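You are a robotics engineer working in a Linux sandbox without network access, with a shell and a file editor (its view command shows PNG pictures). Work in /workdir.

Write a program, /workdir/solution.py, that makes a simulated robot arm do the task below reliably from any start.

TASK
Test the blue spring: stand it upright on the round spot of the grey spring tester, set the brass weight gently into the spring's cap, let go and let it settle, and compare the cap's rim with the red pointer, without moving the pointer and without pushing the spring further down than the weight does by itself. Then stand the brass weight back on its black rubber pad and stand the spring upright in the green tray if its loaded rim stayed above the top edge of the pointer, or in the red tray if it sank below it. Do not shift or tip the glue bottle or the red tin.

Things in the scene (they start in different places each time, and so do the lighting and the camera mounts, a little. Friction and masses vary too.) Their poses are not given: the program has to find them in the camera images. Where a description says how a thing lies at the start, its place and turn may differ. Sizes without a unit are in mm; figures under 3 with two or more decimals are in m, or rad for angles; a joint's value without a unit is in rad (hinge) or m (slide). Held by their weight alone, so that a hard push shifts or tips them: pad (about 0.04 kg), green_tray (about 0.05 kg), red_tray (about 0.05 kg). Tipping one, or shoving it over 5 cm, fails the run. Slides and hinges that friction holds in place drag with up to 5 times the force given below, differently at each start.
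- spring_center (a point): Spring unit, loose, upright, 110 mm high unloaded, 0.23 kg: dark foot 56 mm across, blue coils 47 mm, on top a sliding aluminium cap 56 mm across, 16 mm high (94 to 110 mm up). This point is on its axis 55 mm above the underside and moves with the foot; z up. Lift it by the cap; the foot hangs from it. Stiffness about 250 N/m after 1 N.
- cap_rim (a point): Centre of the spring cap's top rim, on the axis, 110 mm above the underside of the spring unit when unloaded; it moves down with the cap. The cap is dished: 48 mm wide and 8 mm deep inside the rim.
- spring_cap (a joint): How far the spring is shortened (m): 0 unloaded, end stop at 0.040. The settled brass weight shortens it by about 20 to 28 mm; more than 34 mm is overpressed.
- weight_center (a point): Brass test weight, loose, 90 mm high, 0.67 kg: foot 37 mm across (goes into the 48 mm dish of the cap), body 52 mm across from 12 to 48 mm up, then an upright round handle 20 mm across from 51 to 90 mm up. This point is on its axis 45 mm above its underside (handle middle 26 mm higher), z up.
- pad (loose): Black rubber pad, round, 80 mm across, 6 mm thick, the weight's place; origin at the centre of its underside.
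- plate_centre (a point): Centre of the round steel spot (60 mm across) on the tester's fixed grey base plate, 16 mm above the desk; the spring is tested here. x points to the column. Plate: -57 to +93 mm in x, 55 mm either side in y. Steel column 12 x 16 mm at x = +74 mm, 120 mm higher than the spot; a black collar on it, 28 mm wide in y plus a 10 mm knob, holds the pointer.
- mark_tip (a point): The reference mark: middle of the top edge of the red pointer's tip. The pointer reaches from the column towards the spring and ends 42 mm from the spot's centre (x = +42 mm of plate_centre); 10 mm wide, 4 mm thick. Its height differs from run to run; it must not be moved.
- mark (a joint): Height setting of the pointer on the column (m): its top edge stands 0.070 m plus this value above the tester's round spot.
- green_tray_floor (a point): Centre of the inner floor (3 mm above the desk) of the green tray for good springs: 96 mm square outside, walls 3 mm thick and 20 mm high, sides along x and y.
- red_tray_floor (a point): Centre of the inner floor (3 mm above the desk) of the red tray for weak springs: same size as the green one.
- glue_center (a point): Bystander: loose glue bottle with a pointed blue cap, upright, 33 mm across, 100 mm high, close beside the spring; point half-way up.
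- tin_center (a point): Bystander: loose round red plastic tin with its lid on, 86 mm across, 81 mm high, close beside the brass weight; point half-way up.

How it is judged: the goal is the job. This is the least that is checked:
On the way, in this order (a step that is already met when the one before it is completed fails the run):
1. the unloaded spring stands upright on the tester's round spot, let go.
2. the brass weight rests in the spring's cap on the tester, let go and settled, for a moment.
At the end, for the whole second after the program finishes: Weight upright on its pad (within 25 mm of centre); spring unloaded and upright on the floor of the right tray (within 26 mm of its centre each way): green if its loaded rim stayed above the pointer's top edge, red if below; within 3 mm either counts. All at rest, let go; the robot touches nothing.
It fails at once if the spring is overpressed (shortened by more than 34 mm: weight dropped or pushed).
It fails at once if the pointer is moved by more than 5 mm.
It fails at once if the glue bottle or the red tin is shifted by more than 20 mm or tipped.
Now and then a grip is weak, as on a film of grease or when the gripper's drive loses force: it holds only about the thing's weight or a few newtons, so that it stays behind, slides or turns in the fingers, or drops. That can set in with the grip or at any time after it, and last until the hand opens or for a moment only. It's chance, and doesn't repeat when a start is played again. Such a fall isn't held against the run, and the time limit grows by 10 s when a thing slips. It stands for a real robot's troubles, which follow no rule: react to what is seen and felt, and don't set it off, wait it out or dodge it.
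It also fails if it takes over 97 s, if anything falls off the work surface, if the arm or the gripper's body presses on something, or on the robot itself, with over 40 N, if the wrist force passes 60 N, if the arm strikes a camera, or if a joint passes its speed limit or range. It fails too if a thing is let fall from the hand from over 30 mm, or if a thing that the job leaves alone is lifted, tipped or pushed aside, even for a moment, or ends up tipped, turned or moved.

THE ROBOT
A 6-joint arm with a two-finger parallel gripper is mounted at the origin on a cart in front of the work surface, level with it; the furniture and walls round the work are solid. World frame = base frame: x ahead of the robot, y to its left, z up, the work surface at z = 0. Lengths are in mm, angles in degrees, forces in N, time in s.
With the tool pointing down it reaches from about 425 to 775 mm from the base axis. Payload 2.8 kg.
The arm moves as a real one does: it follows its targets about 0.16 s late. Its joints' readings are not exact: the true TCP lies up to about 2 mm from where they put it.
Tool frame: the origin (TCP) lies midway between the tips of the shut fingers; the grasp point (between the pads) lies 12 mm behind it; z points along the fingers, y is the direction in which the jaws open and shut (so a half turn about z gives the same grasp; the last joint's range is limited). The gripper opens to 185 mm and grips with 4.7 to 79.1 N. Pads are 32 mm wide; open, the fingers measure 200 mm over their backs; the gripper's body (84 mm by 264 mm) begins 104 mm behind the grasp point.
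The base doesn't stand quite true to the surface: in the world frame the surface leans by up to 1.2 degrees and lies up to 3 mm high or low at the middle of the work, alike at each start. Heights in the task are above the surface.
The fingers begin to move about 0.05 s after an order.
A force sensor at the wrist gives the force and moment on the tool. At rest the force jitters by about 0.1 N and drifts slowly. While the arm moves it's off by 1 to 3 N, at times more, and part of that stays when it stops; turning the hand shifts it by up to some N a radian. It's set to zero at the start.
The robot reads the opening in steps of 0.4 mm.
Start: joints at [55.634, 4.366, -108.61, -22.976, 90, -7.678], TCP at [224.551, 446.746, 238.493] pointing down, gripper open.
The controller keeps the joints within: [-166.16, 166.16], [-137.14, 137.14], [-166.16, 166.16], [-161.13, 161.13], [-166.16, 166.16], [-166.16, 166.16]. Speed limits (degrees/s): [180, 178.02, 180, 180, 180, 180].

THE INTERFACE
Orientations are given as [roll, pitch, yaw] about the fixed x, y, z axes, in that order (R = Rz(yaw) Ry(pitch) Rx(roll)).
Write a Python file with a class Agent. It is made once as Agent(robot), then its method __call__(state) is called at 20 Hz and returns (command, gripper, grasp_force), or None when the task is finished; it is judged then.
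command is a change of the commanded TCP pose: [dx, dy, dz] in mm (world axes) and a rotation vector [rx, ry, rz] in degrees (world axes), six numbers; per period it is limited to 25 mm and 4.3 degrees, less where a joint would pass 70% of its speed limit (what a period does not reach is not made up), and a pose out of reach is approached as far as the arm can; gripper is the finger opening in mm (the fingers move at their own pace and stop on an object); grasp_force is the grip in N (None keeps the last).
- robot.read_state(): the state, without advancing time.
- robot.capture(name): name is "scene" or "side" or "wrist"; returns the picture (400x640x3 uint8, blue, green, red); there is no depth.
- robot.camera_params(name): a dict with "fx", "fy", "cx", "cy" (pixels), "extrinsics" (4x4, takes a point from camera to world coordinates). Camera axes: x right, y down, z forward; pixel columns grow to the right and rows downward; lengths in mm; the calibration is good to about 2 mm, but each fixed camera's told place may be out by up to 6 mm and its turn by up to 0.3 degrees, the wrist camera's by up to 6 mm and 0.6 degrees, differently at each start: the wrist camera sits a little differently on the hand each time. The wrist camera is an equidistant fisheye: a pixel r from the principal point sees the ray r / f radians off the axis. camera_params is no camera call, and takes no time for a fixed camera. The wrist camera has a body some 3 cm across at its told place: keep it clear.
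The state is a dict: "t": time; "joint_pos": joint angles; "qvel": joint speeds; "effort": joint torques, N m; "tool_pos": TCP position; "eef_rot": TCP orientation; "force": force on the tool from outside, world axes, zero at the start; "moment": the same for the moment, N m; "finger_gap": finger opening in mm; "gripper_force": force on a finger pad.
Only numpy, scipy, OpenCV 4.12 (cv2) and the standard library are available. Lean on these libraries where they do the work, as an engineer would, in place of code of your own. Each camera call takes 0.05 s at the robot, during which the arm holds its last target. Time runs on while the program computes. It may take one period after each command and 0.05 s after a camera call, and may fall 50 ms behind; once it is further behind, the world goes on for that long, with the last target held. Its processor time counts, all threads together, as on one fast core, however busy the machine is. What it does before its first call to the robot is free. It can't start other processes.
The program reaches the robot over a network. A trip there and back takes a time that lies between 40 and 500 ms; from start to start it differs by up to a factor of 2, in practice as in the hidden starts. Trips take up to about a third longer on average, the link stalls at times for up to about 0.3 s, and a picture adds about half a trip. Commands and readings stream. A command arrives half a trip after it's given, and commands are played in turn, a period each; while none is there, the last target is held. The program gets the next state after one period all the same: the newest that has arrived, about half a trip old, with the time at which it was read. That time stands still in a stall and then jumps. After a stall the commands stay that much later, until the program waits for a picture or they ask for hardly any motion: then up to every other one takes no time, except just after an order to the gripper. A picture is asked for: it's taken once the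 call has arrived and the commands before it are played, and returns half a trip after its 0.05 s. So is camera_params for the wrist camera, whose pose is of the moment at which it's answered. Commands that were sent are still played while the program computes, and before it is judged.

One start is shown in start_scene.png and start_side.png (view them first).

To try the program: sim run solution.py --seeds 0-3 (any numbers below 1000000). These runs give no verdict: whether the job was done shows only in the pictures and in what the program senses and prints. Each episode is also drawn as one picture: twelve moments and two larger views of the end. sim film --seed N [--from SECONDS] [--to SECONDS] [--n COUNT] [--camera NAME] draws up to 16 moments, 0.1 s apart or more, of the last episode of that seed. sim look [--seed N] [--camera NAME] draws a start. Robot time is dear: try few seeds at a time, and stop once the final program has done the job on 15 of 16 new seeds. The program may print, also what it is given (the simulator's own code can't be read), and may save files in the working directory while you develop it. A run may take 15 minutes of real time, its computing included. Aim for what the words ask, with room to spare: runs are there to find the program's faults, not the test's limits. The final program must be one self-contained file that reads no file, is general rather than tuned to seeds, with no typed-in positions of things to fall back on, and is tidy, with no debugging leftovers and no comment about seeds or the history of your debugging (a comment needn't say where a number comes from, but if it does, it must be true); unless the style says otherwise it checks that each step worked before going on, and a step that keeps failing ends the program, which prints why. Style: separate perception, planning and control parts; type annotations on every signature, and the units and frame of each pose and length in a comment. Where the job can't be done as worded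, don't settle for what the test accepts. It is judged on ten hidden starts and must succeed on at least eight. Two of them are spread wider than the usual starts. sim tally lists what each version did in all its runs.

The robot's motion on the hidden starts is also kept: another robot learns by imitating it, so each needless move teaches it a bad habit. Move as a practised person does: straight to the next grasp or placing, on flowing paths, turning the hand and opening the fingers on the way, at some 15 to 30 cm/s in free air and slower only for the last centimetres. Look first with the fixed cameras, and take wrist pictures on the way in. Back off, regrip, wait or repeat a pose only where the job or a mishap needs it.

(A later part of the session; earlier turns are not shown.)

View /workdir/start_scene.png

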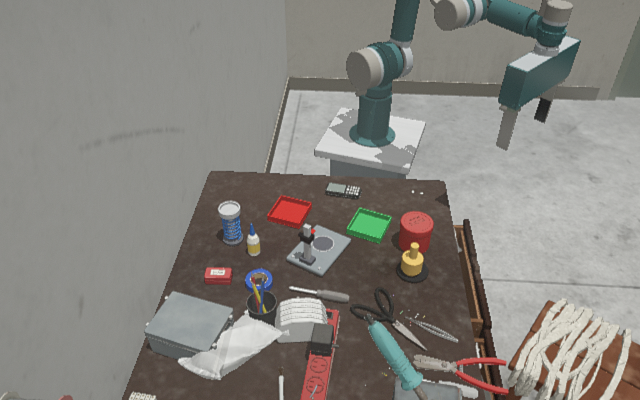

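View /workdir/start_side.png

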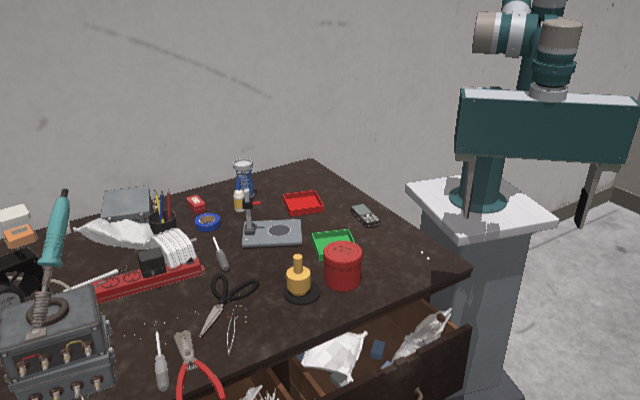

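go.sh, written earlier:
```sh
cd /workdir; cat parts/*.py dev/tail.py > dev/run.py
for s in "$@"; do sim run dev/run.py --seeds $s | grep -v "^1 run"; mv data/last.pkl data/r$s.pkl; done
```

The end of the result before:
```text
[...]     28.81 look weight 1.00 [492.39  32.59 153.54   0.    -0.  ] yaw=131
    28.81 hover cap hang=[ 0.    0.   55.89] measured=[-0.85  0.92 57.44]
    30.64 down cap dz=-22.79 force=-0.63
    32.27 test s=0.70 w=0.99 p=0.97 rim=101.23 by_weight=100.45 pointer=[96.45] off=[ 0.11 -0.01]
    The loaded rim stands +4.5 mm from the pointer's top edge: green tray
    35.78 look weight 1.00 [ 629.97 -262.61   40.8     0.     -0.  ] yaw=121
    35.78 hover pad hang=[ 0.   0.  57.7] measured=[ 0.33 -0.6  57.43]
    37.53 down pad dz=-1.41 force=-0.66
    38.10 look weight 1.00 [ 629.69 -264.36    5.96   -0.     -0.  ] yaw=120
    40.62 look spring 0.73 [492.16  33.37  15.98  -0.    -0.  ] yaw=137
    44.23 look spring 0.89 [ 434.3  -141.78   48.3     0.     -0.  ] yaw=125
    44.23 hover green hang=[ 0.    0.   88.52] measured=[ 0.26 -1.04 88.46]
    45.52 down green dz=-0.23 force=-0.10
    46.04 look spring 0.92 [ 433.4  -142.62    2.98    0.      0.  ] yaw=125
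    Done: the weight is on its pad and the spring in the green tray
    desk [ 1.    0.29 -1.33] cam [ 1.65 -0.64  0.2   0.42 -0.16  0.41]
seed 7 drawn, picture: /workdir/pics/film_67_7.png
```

```bash
cd /workdir; ls dev/drop.json 2>&1; sim run solution.py --seeds 100-103
```

```text
ls: cannot access 'dev/drop.json': No such file or directory
seed 100: ran (36.88 s, 1.3 s of it while the program computed)
  peaks (forces smoothed over 0.04 s; joint_speed as a share of its limit): {'wrist_N': 8.72, 'joint_speed': 0.27}
  printed:
    The loaded rim stands -17.4 mm from the pointer's top edge: red tray
    Done: the weight is on its pad and the spring in the red tray
seed 101: ran (34.98 s, 1.54 s of it while the program computed)
  peaks (forces smoothed over 0.04 s; joint_speed as a share of its limit): {'wrist_N': 8.91, 'joint_speed': 0.28}
  printed:
    16.0 s: the weight has slid in the fingers
    The loaded rim stands +5.6 mm from the pointer's top edge: green tray
    Done: the weight is on its pad and the spring in the green tray
seed 102: ran (34.22 s, 1.52 s of it while the program computed)
  peaks (forces smoothed over 0.04 s; joint_speed as a share of its limit): {'wrist_N': 8.77, 'joint_speed': 0.42}
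  printed:
    The loaded rim stands -7.3 mm from the pointer's top edge: red tray
    Done: the weight is on its pad and the spring in the red tray
seed 103: ran (35.75 s, 1.41 s of it while the program computed)
  peaks (forces smoothed over 0.04 s; joint_speed as a share of its limit): {'wrist_N': 8.03, 'joint_speed': 0.29}
  printed:
    16.8 s: the weight has slid in the fingers
    The loaded rim stands -13.1 mm from the pointer's top edge: red tray
    Done: the weight is on its pad and the spring in the red tray
seed 100 drawn, picture: /workdir/pics/film_71_100.png
seed 101 drawn, picture: /workdir/pics/film_71_101.png
seed 102 drawn, picture: /workdir/pics/film_71_102.png
seed 103 drawn, picture: /workdir/pics/film_71_103.png
4 run
```

View /workdir/pics/film_71_100.png

View /workdir/pics/film_71_101.png

View /workdir/pics/film_71_102.png

View /workdir/pics/film_71_103.png

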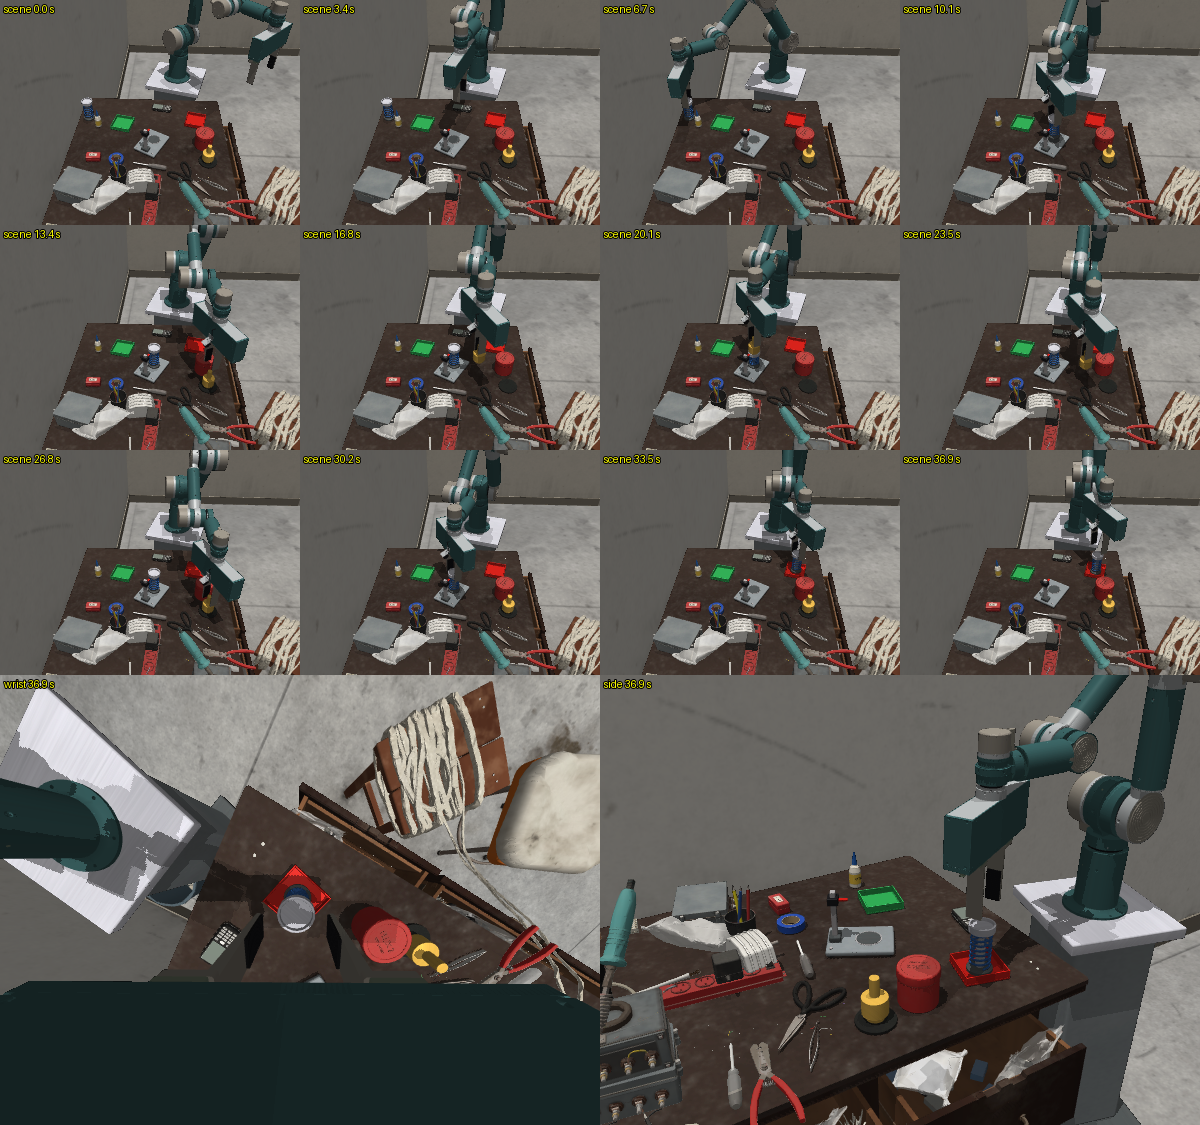

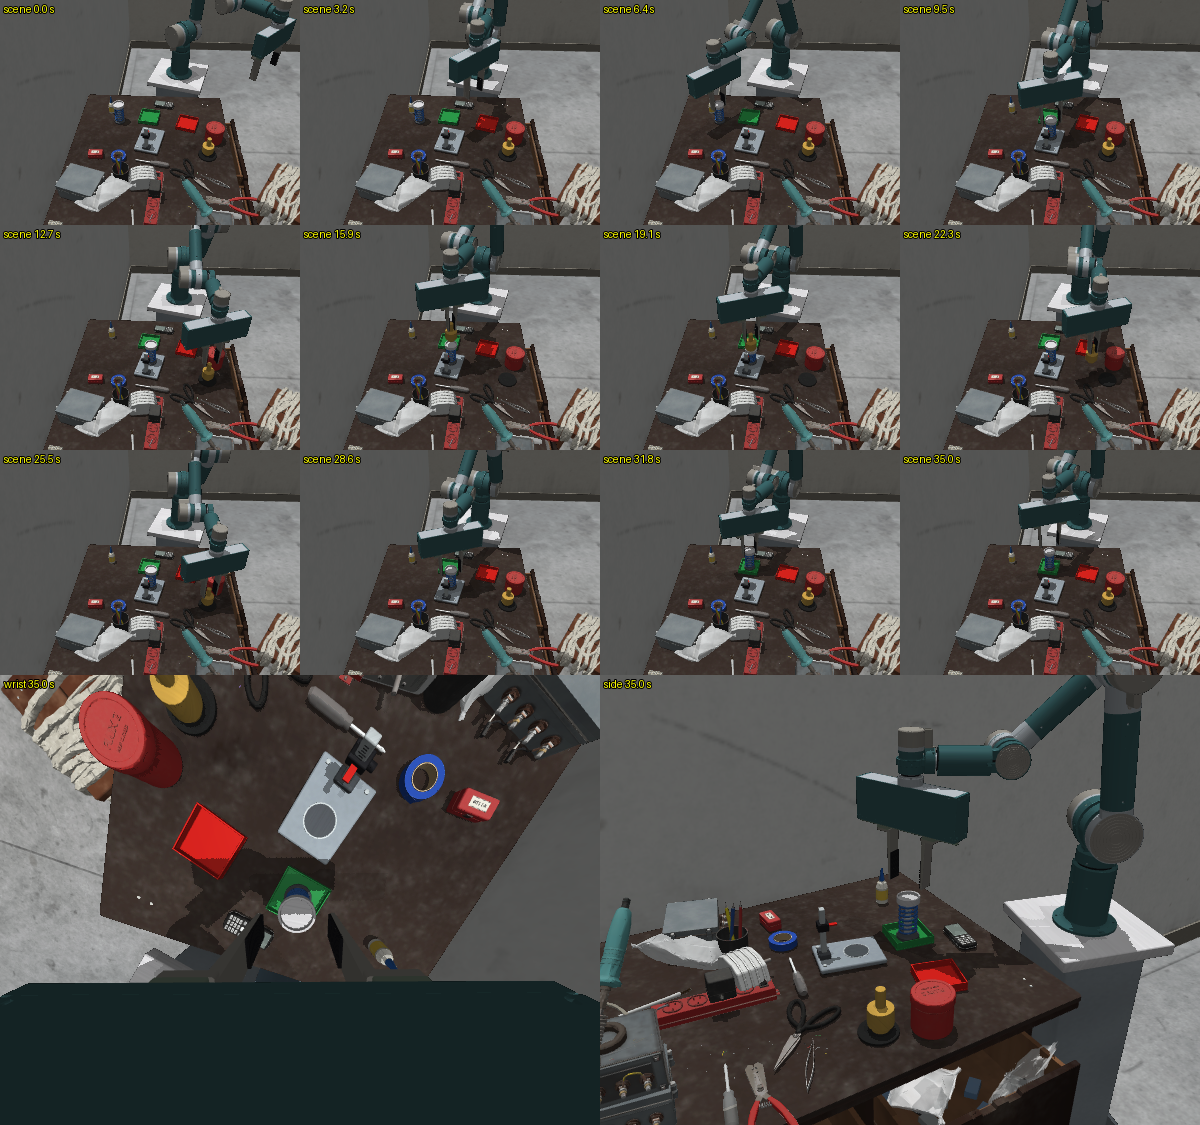

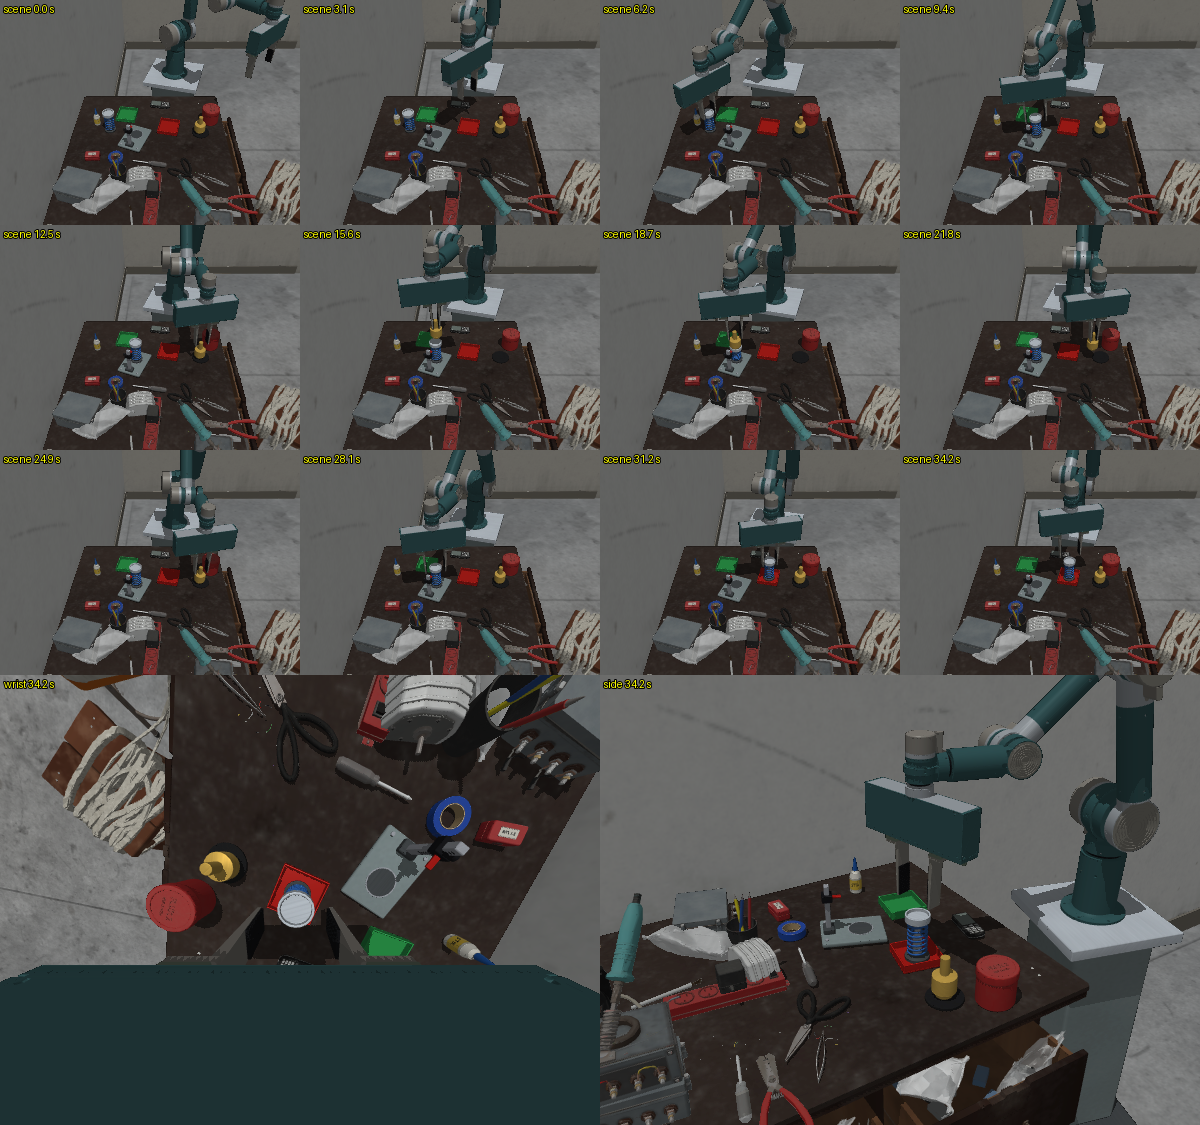

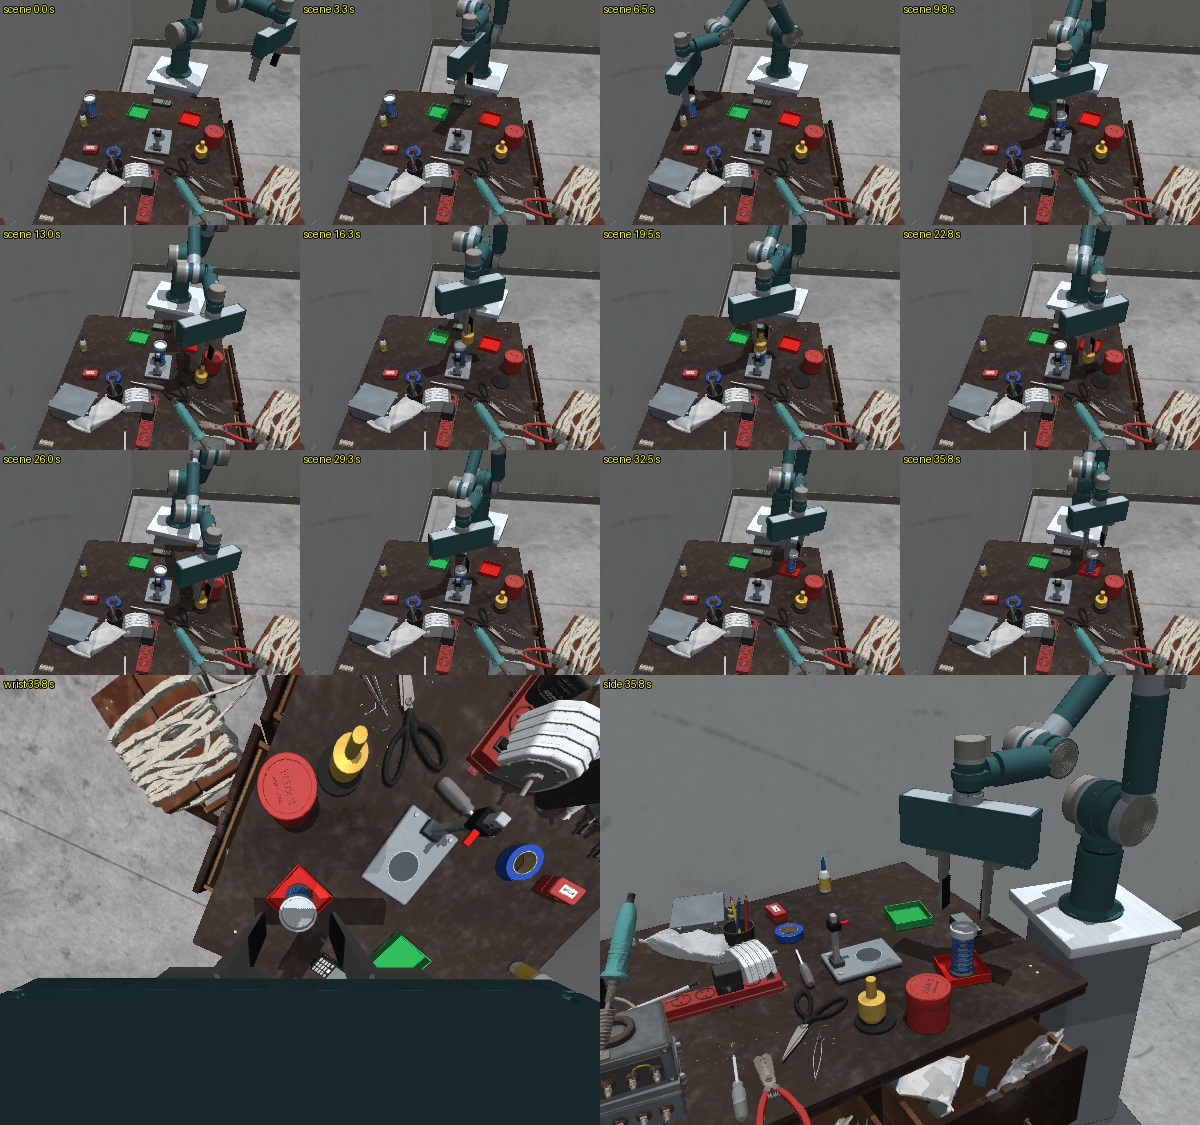

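```bash
cd /workdir; bash dev/go.sh 101; cat dev/v2.py dev/lg.py dev/tail.py
```

```text
seed 101: ran (37.64 s, 1.55 s of it while the program computed)
  peaks (forces smoothed over 0.04 s; joint_speed as a share of its limit): {'wrist_N': 8.92, 'joint_speed': 0.28}
  printed:
    4.64 look spring 0.81 [ 523.43 -178.71    0.      0.      0.  ] yaw=63
    8.14 look spring 0.76 [594.45   7.84  43.66  -0.     0.  ] yaw=37
    8.14 hover spot hang=[ 0.    0.   89.28] measured=[ 0.19  0.34 89.56]
    9.18 down spot dz=0.29 force=0.61
    9.69 look spring 0.85 [596.36   9.35  15.95  -0.    -0.  ] yaw=37
    11.89 look weight 1.00 [608.18 276.15   6.     0.     0.  ] yaw=37
    15.93 look weight 1.00 [596.12   9.93 154.56  -0.     0.  ] yaw=37
    15.93 hover cap hang=[ 0.    0.   55.99] measured=[ 0.86 -0.08 57.54]
    17.76 down cap dz=-22.25 force=-0.40
    19.39 test s=0.68 w=1.00 p=1.00 rim=101.80 by_weight=101.26 pointer=[96.04] off=[-0.26 -0.78]
    The loaded rim stands +5.6 mm from the pointer's top edge: green tray
    20.8 s: the weight slipped out of the fingers
    21.65 look weight 1.00 [592.83   9.82  93.27  -0.     0.  ] yaw=37
    25.96 look weight 1.00 [606.8  275.75  38.95  -0.     0.  ] yaw=37
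    25.96 hover pad hang=[ 0.    0.   56.36] measured=[ 0.65  0.38 57.31]
    27.37 down pad dz=0.16 force=-0.59
    27.93 look weight 0.98 [608.15 276.48   5.98  -0.     0.  ] yaw=37
    30.15 look spring 0.76 [594.19  10.13  16.01  -0.    -0.  ] yaw=37
    33.48 look spring 0.91 [460.13 -41.5   47.31  -0.     0.  ] yaw=37
    33.48 hover green hang=[ 0.    0.   88.29] measured=[-0.41 -0.38 88.31]
    34.77 down green dz=-0.36 force=0.08
    35.28 look spring 0.93 [458.93 -42.78   2.95  -0.    -0.  ] yaw=37
    Done: the weight is on its pad and the spring in the green tray
    desk [ 0.93  0.2  -1.05] cam [-0.39 -3.25  0.15  0.28 -0.14  0.5 ]
seed 101 drawn, picture: /workdir/pics/film_72_101.png
import pickle,cv2,numpy as np,sys
P=pickle.load(open(f'/workdir/data/r{sys.argv[1]}.pkl','rb'))['pics'];t=[]
for p in P:
    if float(sys.argv[2])<=p['t']<=float(sys.argv[3]) and p['camera'] in sys.argv[4]:
        im=p['image'].copy();cv2.putText(im,f"{p['t']:.1f}",(5,390),0,.7,(0,255,255),2);t.append(im)
t=t[:12];t+=[t[0]*0]*(-len(t)%3)
cv2.imwrite('/workdir/pics/z.png',np.vstack([np.hstack(t[i:i+3]) for i in range(0,len(t),3)]))
import pickle,sys,numpy as np
np.set_printoptions(precision=1,suppress=True,linewidth=200)
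d=pickle.load(open(f'data/r{sys.argv[1]}.pkl','rb'));a,b=float(sys.argv[2]),float(sys.argv[3]);k=int(sys.argv[4]) if len(sys.argv)>4 else 1
for st,tg,ps,c in d['log'][::k]:
    if a<=st['t']<=b: print(f"{st['t']:.2f}",tg*[1,1,1,57.3],(ps-tg)[:3],st['force'],f"gap {st['finger_gap']:.1f} gf {st['gripper_force']:.1f}",c and c[1])

import pickle
np.set_printoptions(precision=2,suppress=True,linewidth=200)
_A=Agent
_cap=Hand.capture
PICS=[]
def cap(self,c):
    p=_cap(self,c);PICS.append(dict(camera=c,image=p.image.astype('u1'),lens=p.lens,mount=p.mount,tool=p.tool,gap=p.gap,t=self.state['t'],mean=self.scene.mean.copy(),cov=self.scene.covariance.copy()));return p
Hand.capture=cap
class Agent(_A):
    def __init__(s,r): super().__init__(r);s.log=[]
    def note(s,t): print(f"{s.hand.state['t']:.2f}",t)
    def __call__(s,st):
        try: c=super().__call__(st)
        except Exception:
            import traceback;traceback.print_exc();print(traceback.format_exc());c=None
        s.log.append((st,s.hand.target,s.hand.pose,c))
        if c is None or len(s.log)%150==0:
            pickle.dump(dict(log=s.log,pics=PICS),open('/workdir/data/last.pkl','wb'))
        if c is None: print('desk',s.scene['desk']*[57.3,57.3,1],'cam',s.scene['wrist']*[1,1,1,57.3,57.3,57.3])
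        return c

import os,json
DROP=json.load(open('/workdir/dev/drop.json')) if os.path.exists('/workdir/dev/drop.json') else None
if DROP:
    _B=Agent
    class Agent(_B):
        n=0;was=False;k=0;fired=-1
        def __call__(s,st):
            c=super().__call__(st)
            held=s.hand.held is not None
            if held and not s.was: s.n+=1;s.k=0
            s.was=held;s.k+=1
            if c and s.n==DROP[0] and held and DROP[1]<=s.k<DROP[1]+DROP[2]:
                if s.k==DROP[1]: print('FORCED DROP',st['t'],s.hand.pose)
                return c[0],DROP[3] and s.hand.held.width+3,(c[2] if DROP[3] else 4.7)
            return c
```

```bash
cd /workdir; sim run solution.py --seeds 104-109
```

```text
seed 104: ran (34.35 s, 1.4 s of it while the program computed)
  peaks (forces smoothed over 0.04 s; joint_speed as a share of its limit): {'wrist_N': 9.41, 'joint_speed': 0.45}
  printed:
    The loaded rim stands +2.4 mm from the pointer's top edge: green tray
    Done: the weight is on its pad and the spring in the green tray
seed 105: ran (37.34 s, 1.27 s of it while the program computed)
  peaks (forces smoothed over 0.04 s; joint_speed as a share of its limit): {'wrist_N': 8.94, 'joint_speed': 0.32}
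  printed:
    The loaded rim stands +1.5 mm from the pointer's top edge: green tray
    Done: the weight is on its pad and the spring in the green tray
seed 106: ran (34.05 s, 1.54 s of it while the program computed)
  peaks (forces smoothed over 0.04 s; joint_speed as a share of its limit): {'wrist_N': 16.03, 'joint_speed': 0.38}
  printed:
    The loaded rim stands -15.8 mm from the pointer's top edge: red tray
    Done: the weight is on its pad and the spring in the red tray
seed 107: ran (34.51 s, 1.47 s of it while the program computed)
  peaks (forces smoothed over 0.04 s; joint_speed as a share of its limit): {'wrist_N': 9.49, 'joint_speed': 0.27}
  printed:
    The loaded rim stands -1.4 mm from the pointer's top edge: red tray
    Done: the weight is on its pad and the spring in the red tray
seed 108: ran (34.47 s, 1.55 s of it while the program computed)
  peaks (forces smoothed over 0.04 s; joint_speed as a share of its limit): {'wrist_N': 8.71, 'joint_speed': 0.37}
  printed:
    The loaded rim stands +6.4 mm from the pointer's top edge: green tray
    Done: the weight is on its pad and the spring in the green tray
seed 109: ran (34.08 s, 1.58 s of it while the program computed)
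  peaks (forces smoothed over 0.04 s; joint_speed as a share of its limit): {'wrist_N': 8.76, 'joint_speed': 0.23}
  printed:
    The loaded rim stands -4.6 mm from the pointer's top edge: red tray
    Done: the weight is on its pad and the spring in the red tray
seed 104 drawn, picture: /workdir/pics/film_78_104.png
seed 105 drawn, picture: /workdir/pics/film_78_105.png
seed 106 drawn, picture: /workdir/pics/film_78_106.png
seed 107 drawn, picture: /workdir/pics/film_78_107.png
seed 108 drawn, picture: /workdir/pics/film_78_108.png
seed 109 drawn, picture: /workdir/pics/film_78_109.png
6 run
```

```bash
cd /workdir; python3 - <<'E'
import cv2,numpy as np
rows=[]
for s in range(104,110):
    im=cv2.imread(f'pics/film_78_{s}.png')
    r=np.hstack([cv2.resize(im[:225,:300],(400,300)),cv2.resize(im[675:,:600],(400,300)),cv2.resize(im[825:1075,760:1093],(400,300))])
    cv2.putText(r,str(s),(5,290),0,1,(0,255,255),2);rows.append(r)
cv2.imwrite('pics/z.png',np.vstack(rows))
E
sim film --seed 107 --from 17.5 --to 20.5 --n 4 --camera side
```

View /workdir/pics/z.png

```text
picture: /workdir/pics/part_2_107.png
```

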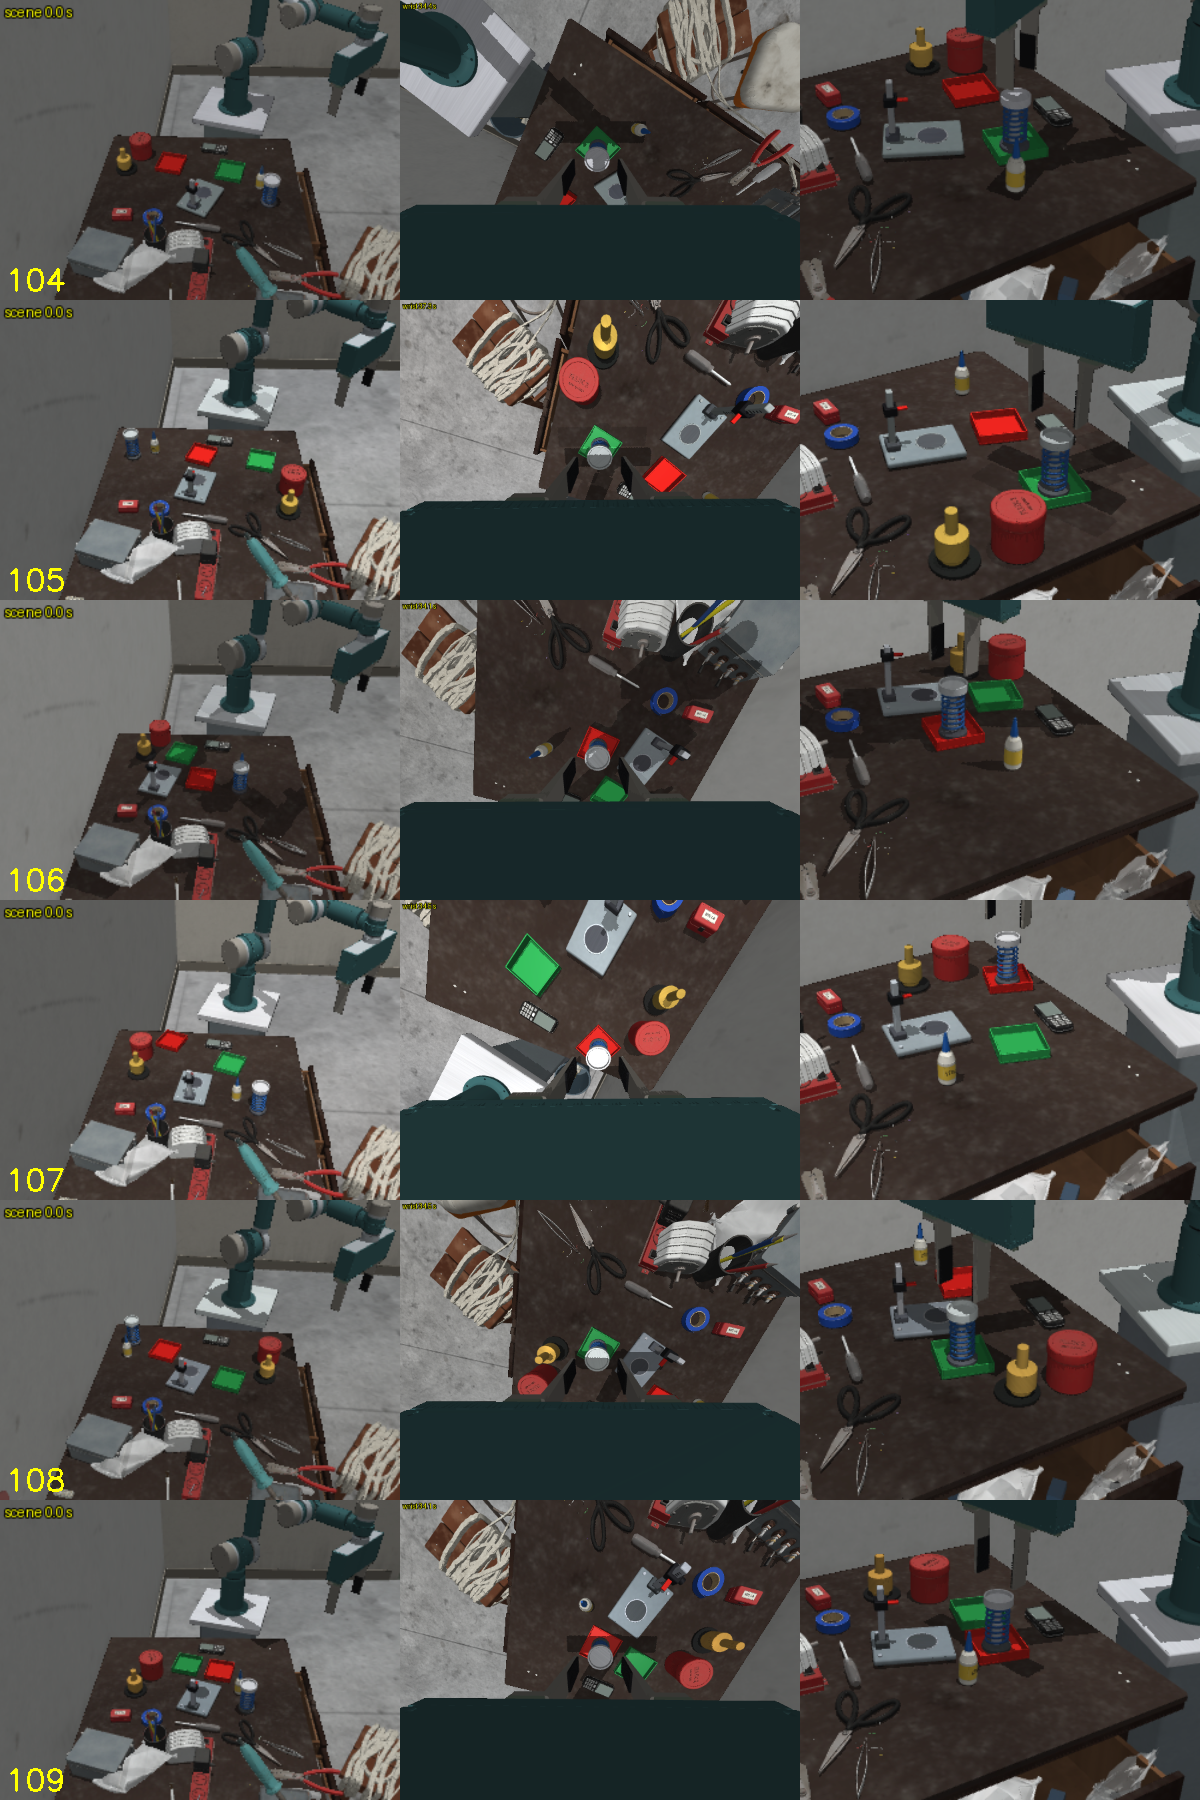

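View /workdir/pics/part_2_107.png

```bash
cd /workdir; sim run solution.py --seeds 110-115
```

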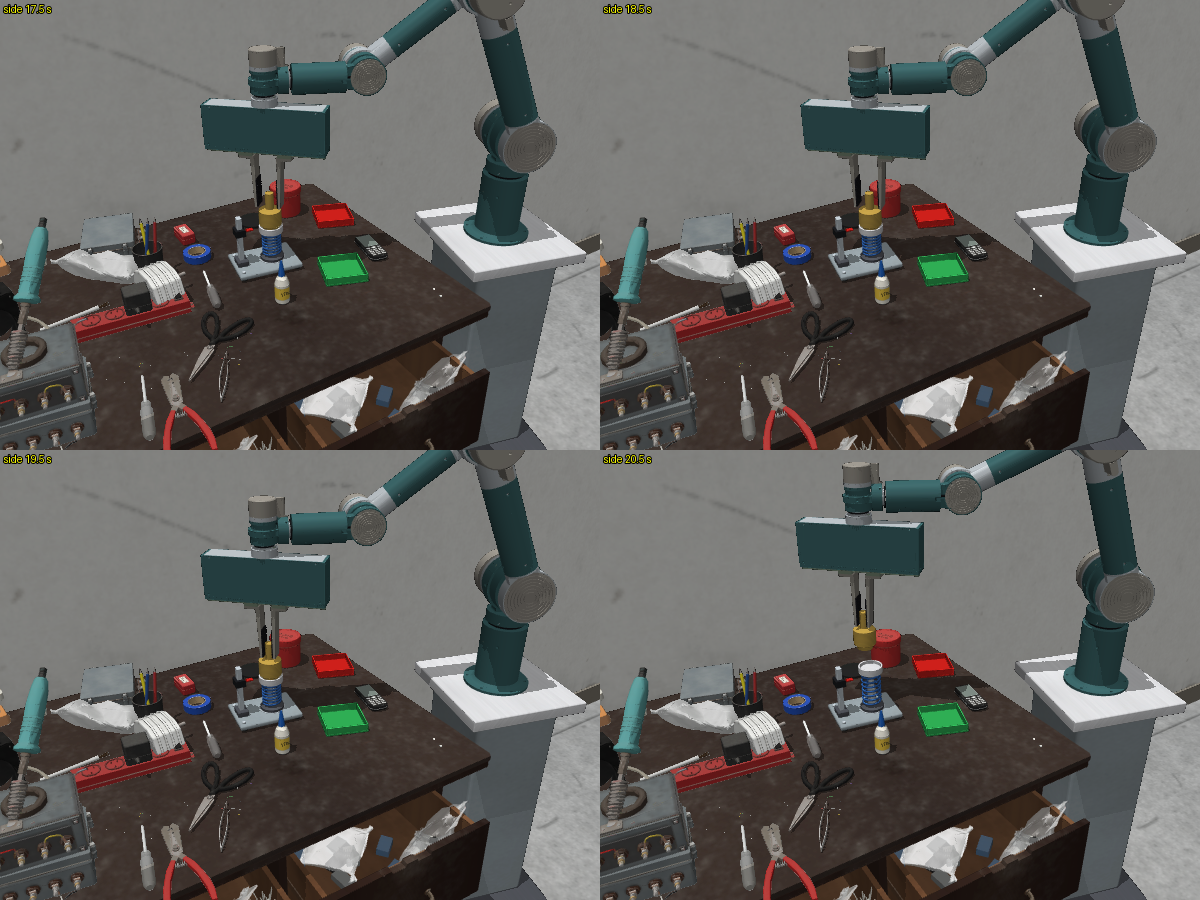

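```text
seed 110: ran (40.29 s, 1.68 s of it while the program computed)
  peaks (forces smoothed over 0.04 s; joint_speed as a share of its limit): {'wrist_N': 8.85, 'joint_speed': 0.46}
  printed:
    The loaded rim stands +6.8 mm from the pointer's top edge: green tray
    22.6 s: the weight slipped out of the fingers
    Done: the weight is on its pad and the spring in the green tray
seed 111: ran (33.52 s, 1.5 s of it while the program computed)
  peaks (forces smoothed over 0.04 s; joint_speed as a share of its limit): {'wrist_N': 8.86, 'joint_speed': 0.31}
  printed:
    The loaded rim stands -9.8 mm from the pointer's top edge: red tray
    Done: the weight is on its pad and the spring in the red tray
seed 112: ran (33.34 s, 1.52 s of it while the program computed)
  peaks (forces smoothed over 0.04 s; joint_speed as a share of its limit): {'wrist_N': 8.72, 'joint_speed': 0.26}
  printed:
    The loaded rim stands +12.0 mm from the pointer's top edge: green tray
    Done: the weight is on its pad and the spring in the green tray
seed 113: ran (33.51 s, 1.45 s of it while the program computed)
  peaks (forces smoothed over 0.04 s; joint_speed as a share of its limit): {'wrist_N': 9.45, 'joint_speed': 0.46}
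  printed:
    The loaded rim stands -0.6 mm from the pointer's top edge: red tray
    Done: the weight is on its pad and the spring in the red tray
seed 114: ran (35.34 s, 1.47 s of it while the program computed)
  peaks (forces smoothed over 0.04 s; joint_speed as a share of its limit): {'wrist_N': 8.62, 'joint_speed': 0.24}
  printed:
    The loaded rim stands -5.5 mm from the pointer's top edge: red tray
    Done: the weight is on its pad and the spring in the red tray
seed 115: ran (33.25 s, 1.23 s of it while the program computed)
  peaks (forces smoothed over 0.04 s; joint_speed as a share of its limit): {'wrist_N': 8.68, 'joint_speed': 0.25}
  printed:
    The loaded rim stands +14.3 mm from the pointer's top edge: green tray
    Done: the weight is on its pad and the spring in the green tray
seed 110 drawn, picture: /workdir/pics/film_84_110.png
seed 111 drawn, picture: /workdir/pics/film_84_111.png
seed 112 drawn, picture: /workdir/pics/film_84_112.png
seed 113 drawn, picture: /workdir/pics/film_84_113.png
seed 114 drawn, picture: /workdir/pics/film_84_114.png
seed 115 drawn, picture: /workdir/pics/film_84_115.png
6 run
```

```bash
cd /workdir; python3 - <<'E'
import cv2,numpy as np
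rows=[]
for s in range(110,116):
    im=cv2.imread(f'pics/film_84_{s}.png')
    r=np.hstack([cv2.resize(im[:225,:300],(400,300)),cv2.resize(im[450:675,900:],(400,300)),cv2.resize(im[825:1075,760:1093],(400,300))])
    cv2.putText(r,str(s),(5,290),0,1,(0,255,255),2);rows.append(r)
cv2.imwrite('pics/z.png',np.vstack(rows))
E
sim film --seed 110 --from 21 --to 26 --n 12 --camera side; sim tally | tail -30; grep -n "^import\|^from\|open(" solution.py
```

View /workdir/pics/z.png

```text
picture: /workdir/pics/part_3_110.png
versions 1-2: 24 runs
version 3, dev/explore.py: 2 runs, on seeds 2,15; peak wrist force 2 N, highest fall 0 mm, largest shift of a thing to be left alone 0 mm
version 4, dev/run.py: 1 runs, on seeds 15; peak wrist force 9 N, highest fall 0 mm, largest shift of a thing to be left alone 0 mm
version 5, dev/run.py: 6 runs, on seeds 0,2,8,13,20,23; peak wrist force 11 N, highest fall 0 mm, largest shift of a thing to be left alone 0 mm
version 6, dev/run.py: 8 runs, on seeds 0-5,20,23; peak wrist force 15 N, highest fall 0 mm, largest shift of a thing to be left alone 0 mm
version 7, dev/run.py: 6 runs, on seeds 6-7,9-12; peak wrist force 9 N, highest fall 84 mm, largest shift of a thing to be left alone 0 mm
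version 8, dev/run.py: 2 runs, on seeds 6-7; peak wrist force 19 N, highest fall 95 mm, largest shift of a thing to be left alone 0 mm
version 9, dev/run.py: 4 runs, on seeds 6,10,12,14; peak wrist force 10 N, highest fall 61 mm, largest shift of a thing to be left alone 0 mm
version 10, dev/run.py: 4 runs, on seeds 12,16-18; peak wrist force 10 N, highest fall 117 mm, largest shift of a thing to be left alone 1 mm
version 11, dev/run.py: 2 runs, on seeds 12,19; peak wrist force 61 N, highest fall 91 mm, largest shift of a thing to be left alone 19 mm
version 12, dev/run.py: 7 runs, on seeds 21-22,24-26; peak wrist force 12 N, highest fall 0 mm, largest shift of a thing to be left alone 0 mm
version 13, dev/run.py: 2 runs, on seeds 7,101; peak wrist force 9 N, highest fall 104 mm, largest shift of a thing to be left alone 0 mm
version 14, solution.py as it stands: 16 runs, on seeds 100-115; peak wrist force 16 N, highest fall 0 mm, largest shift of a thing to be left alone 0 mm
12:from __future__ import annotations
14:import copy
15:from collections import deque
16:from collections.abc import Generator, Iterable, Iterator, Sequence
17:from dataclasses import dataclass, replace
18:from functools import cached_property
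19:from typing import Any
21:import cv2
22:import numpy as np
23:from scipy.integrate import cumulative_trapezoid
24:from scipy.linalg import block_diag
25:from scipy.ndimage import gaussian_filter1d
26:from scipy.spatial import ConvexHull
27:from scipy.spatial.transform import Rotation
1050:    def open(self, opening: float) -> Script:
1279:        yield from hand.open(grip.opening)
1339:        yield from hand.open(grip.opening)
```

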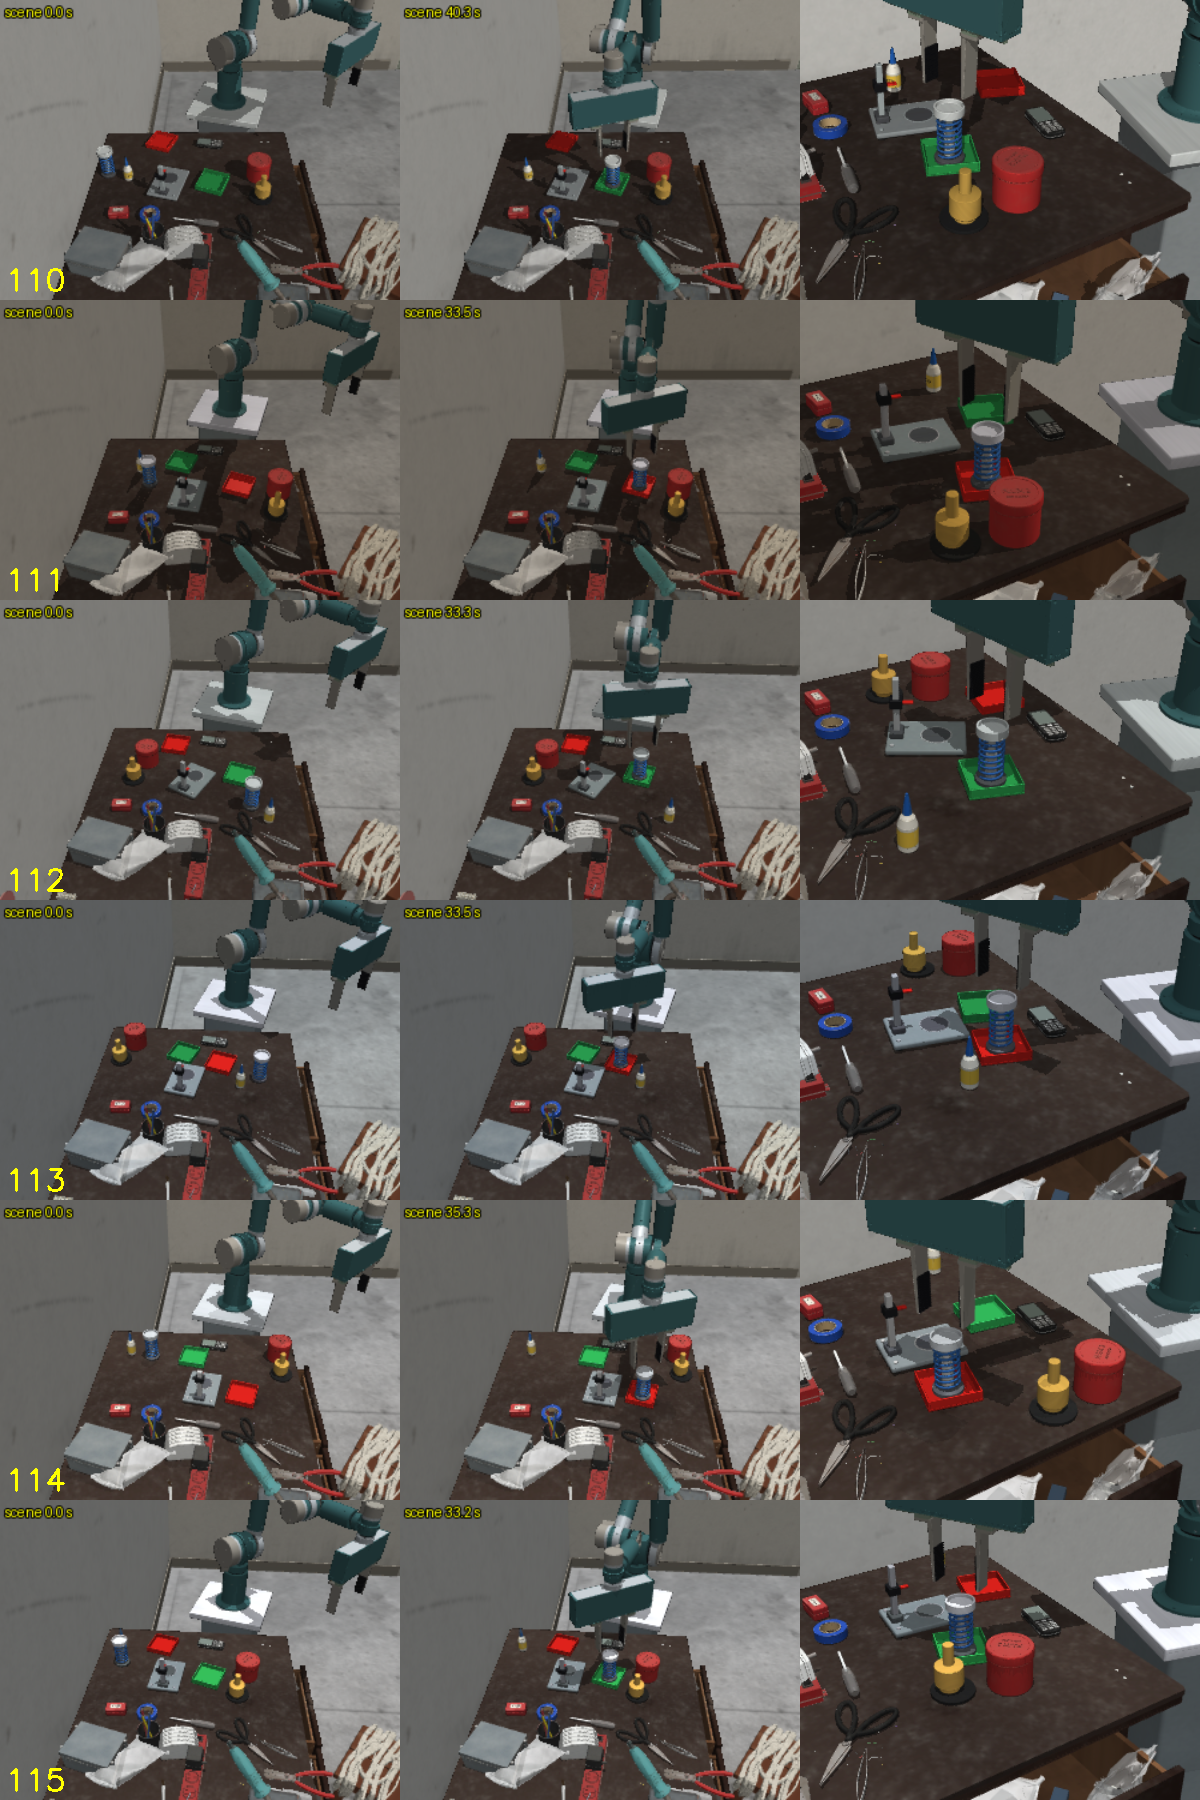

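View /workdir/pics/part_3_110.png

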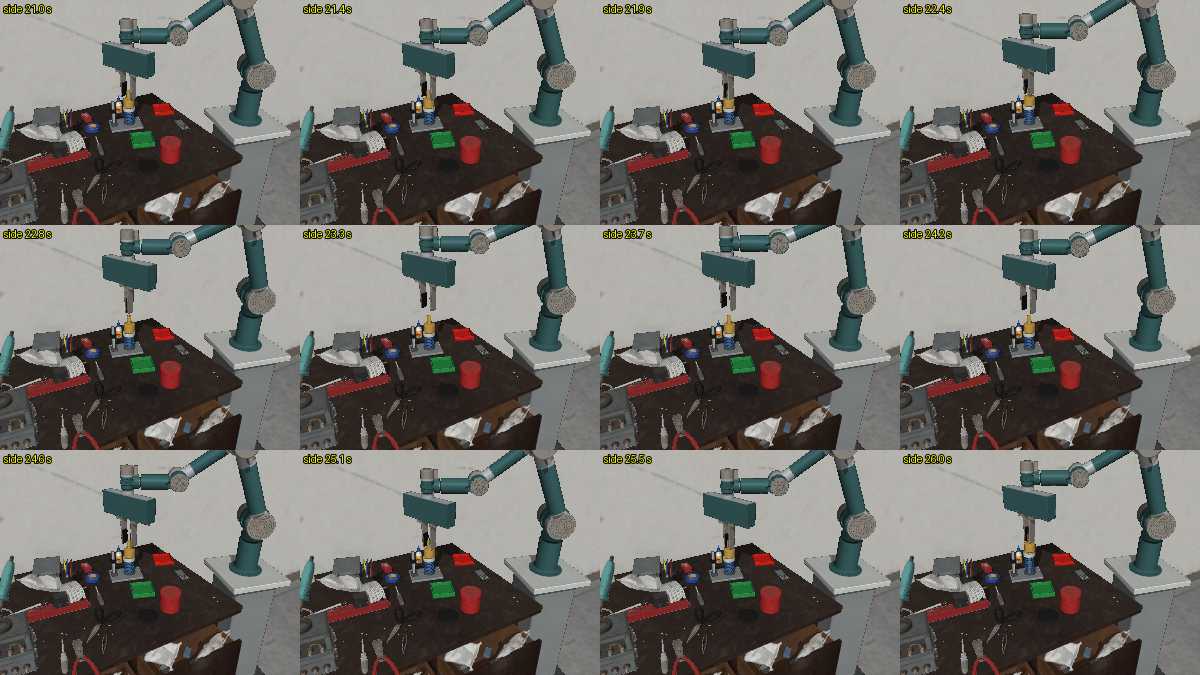

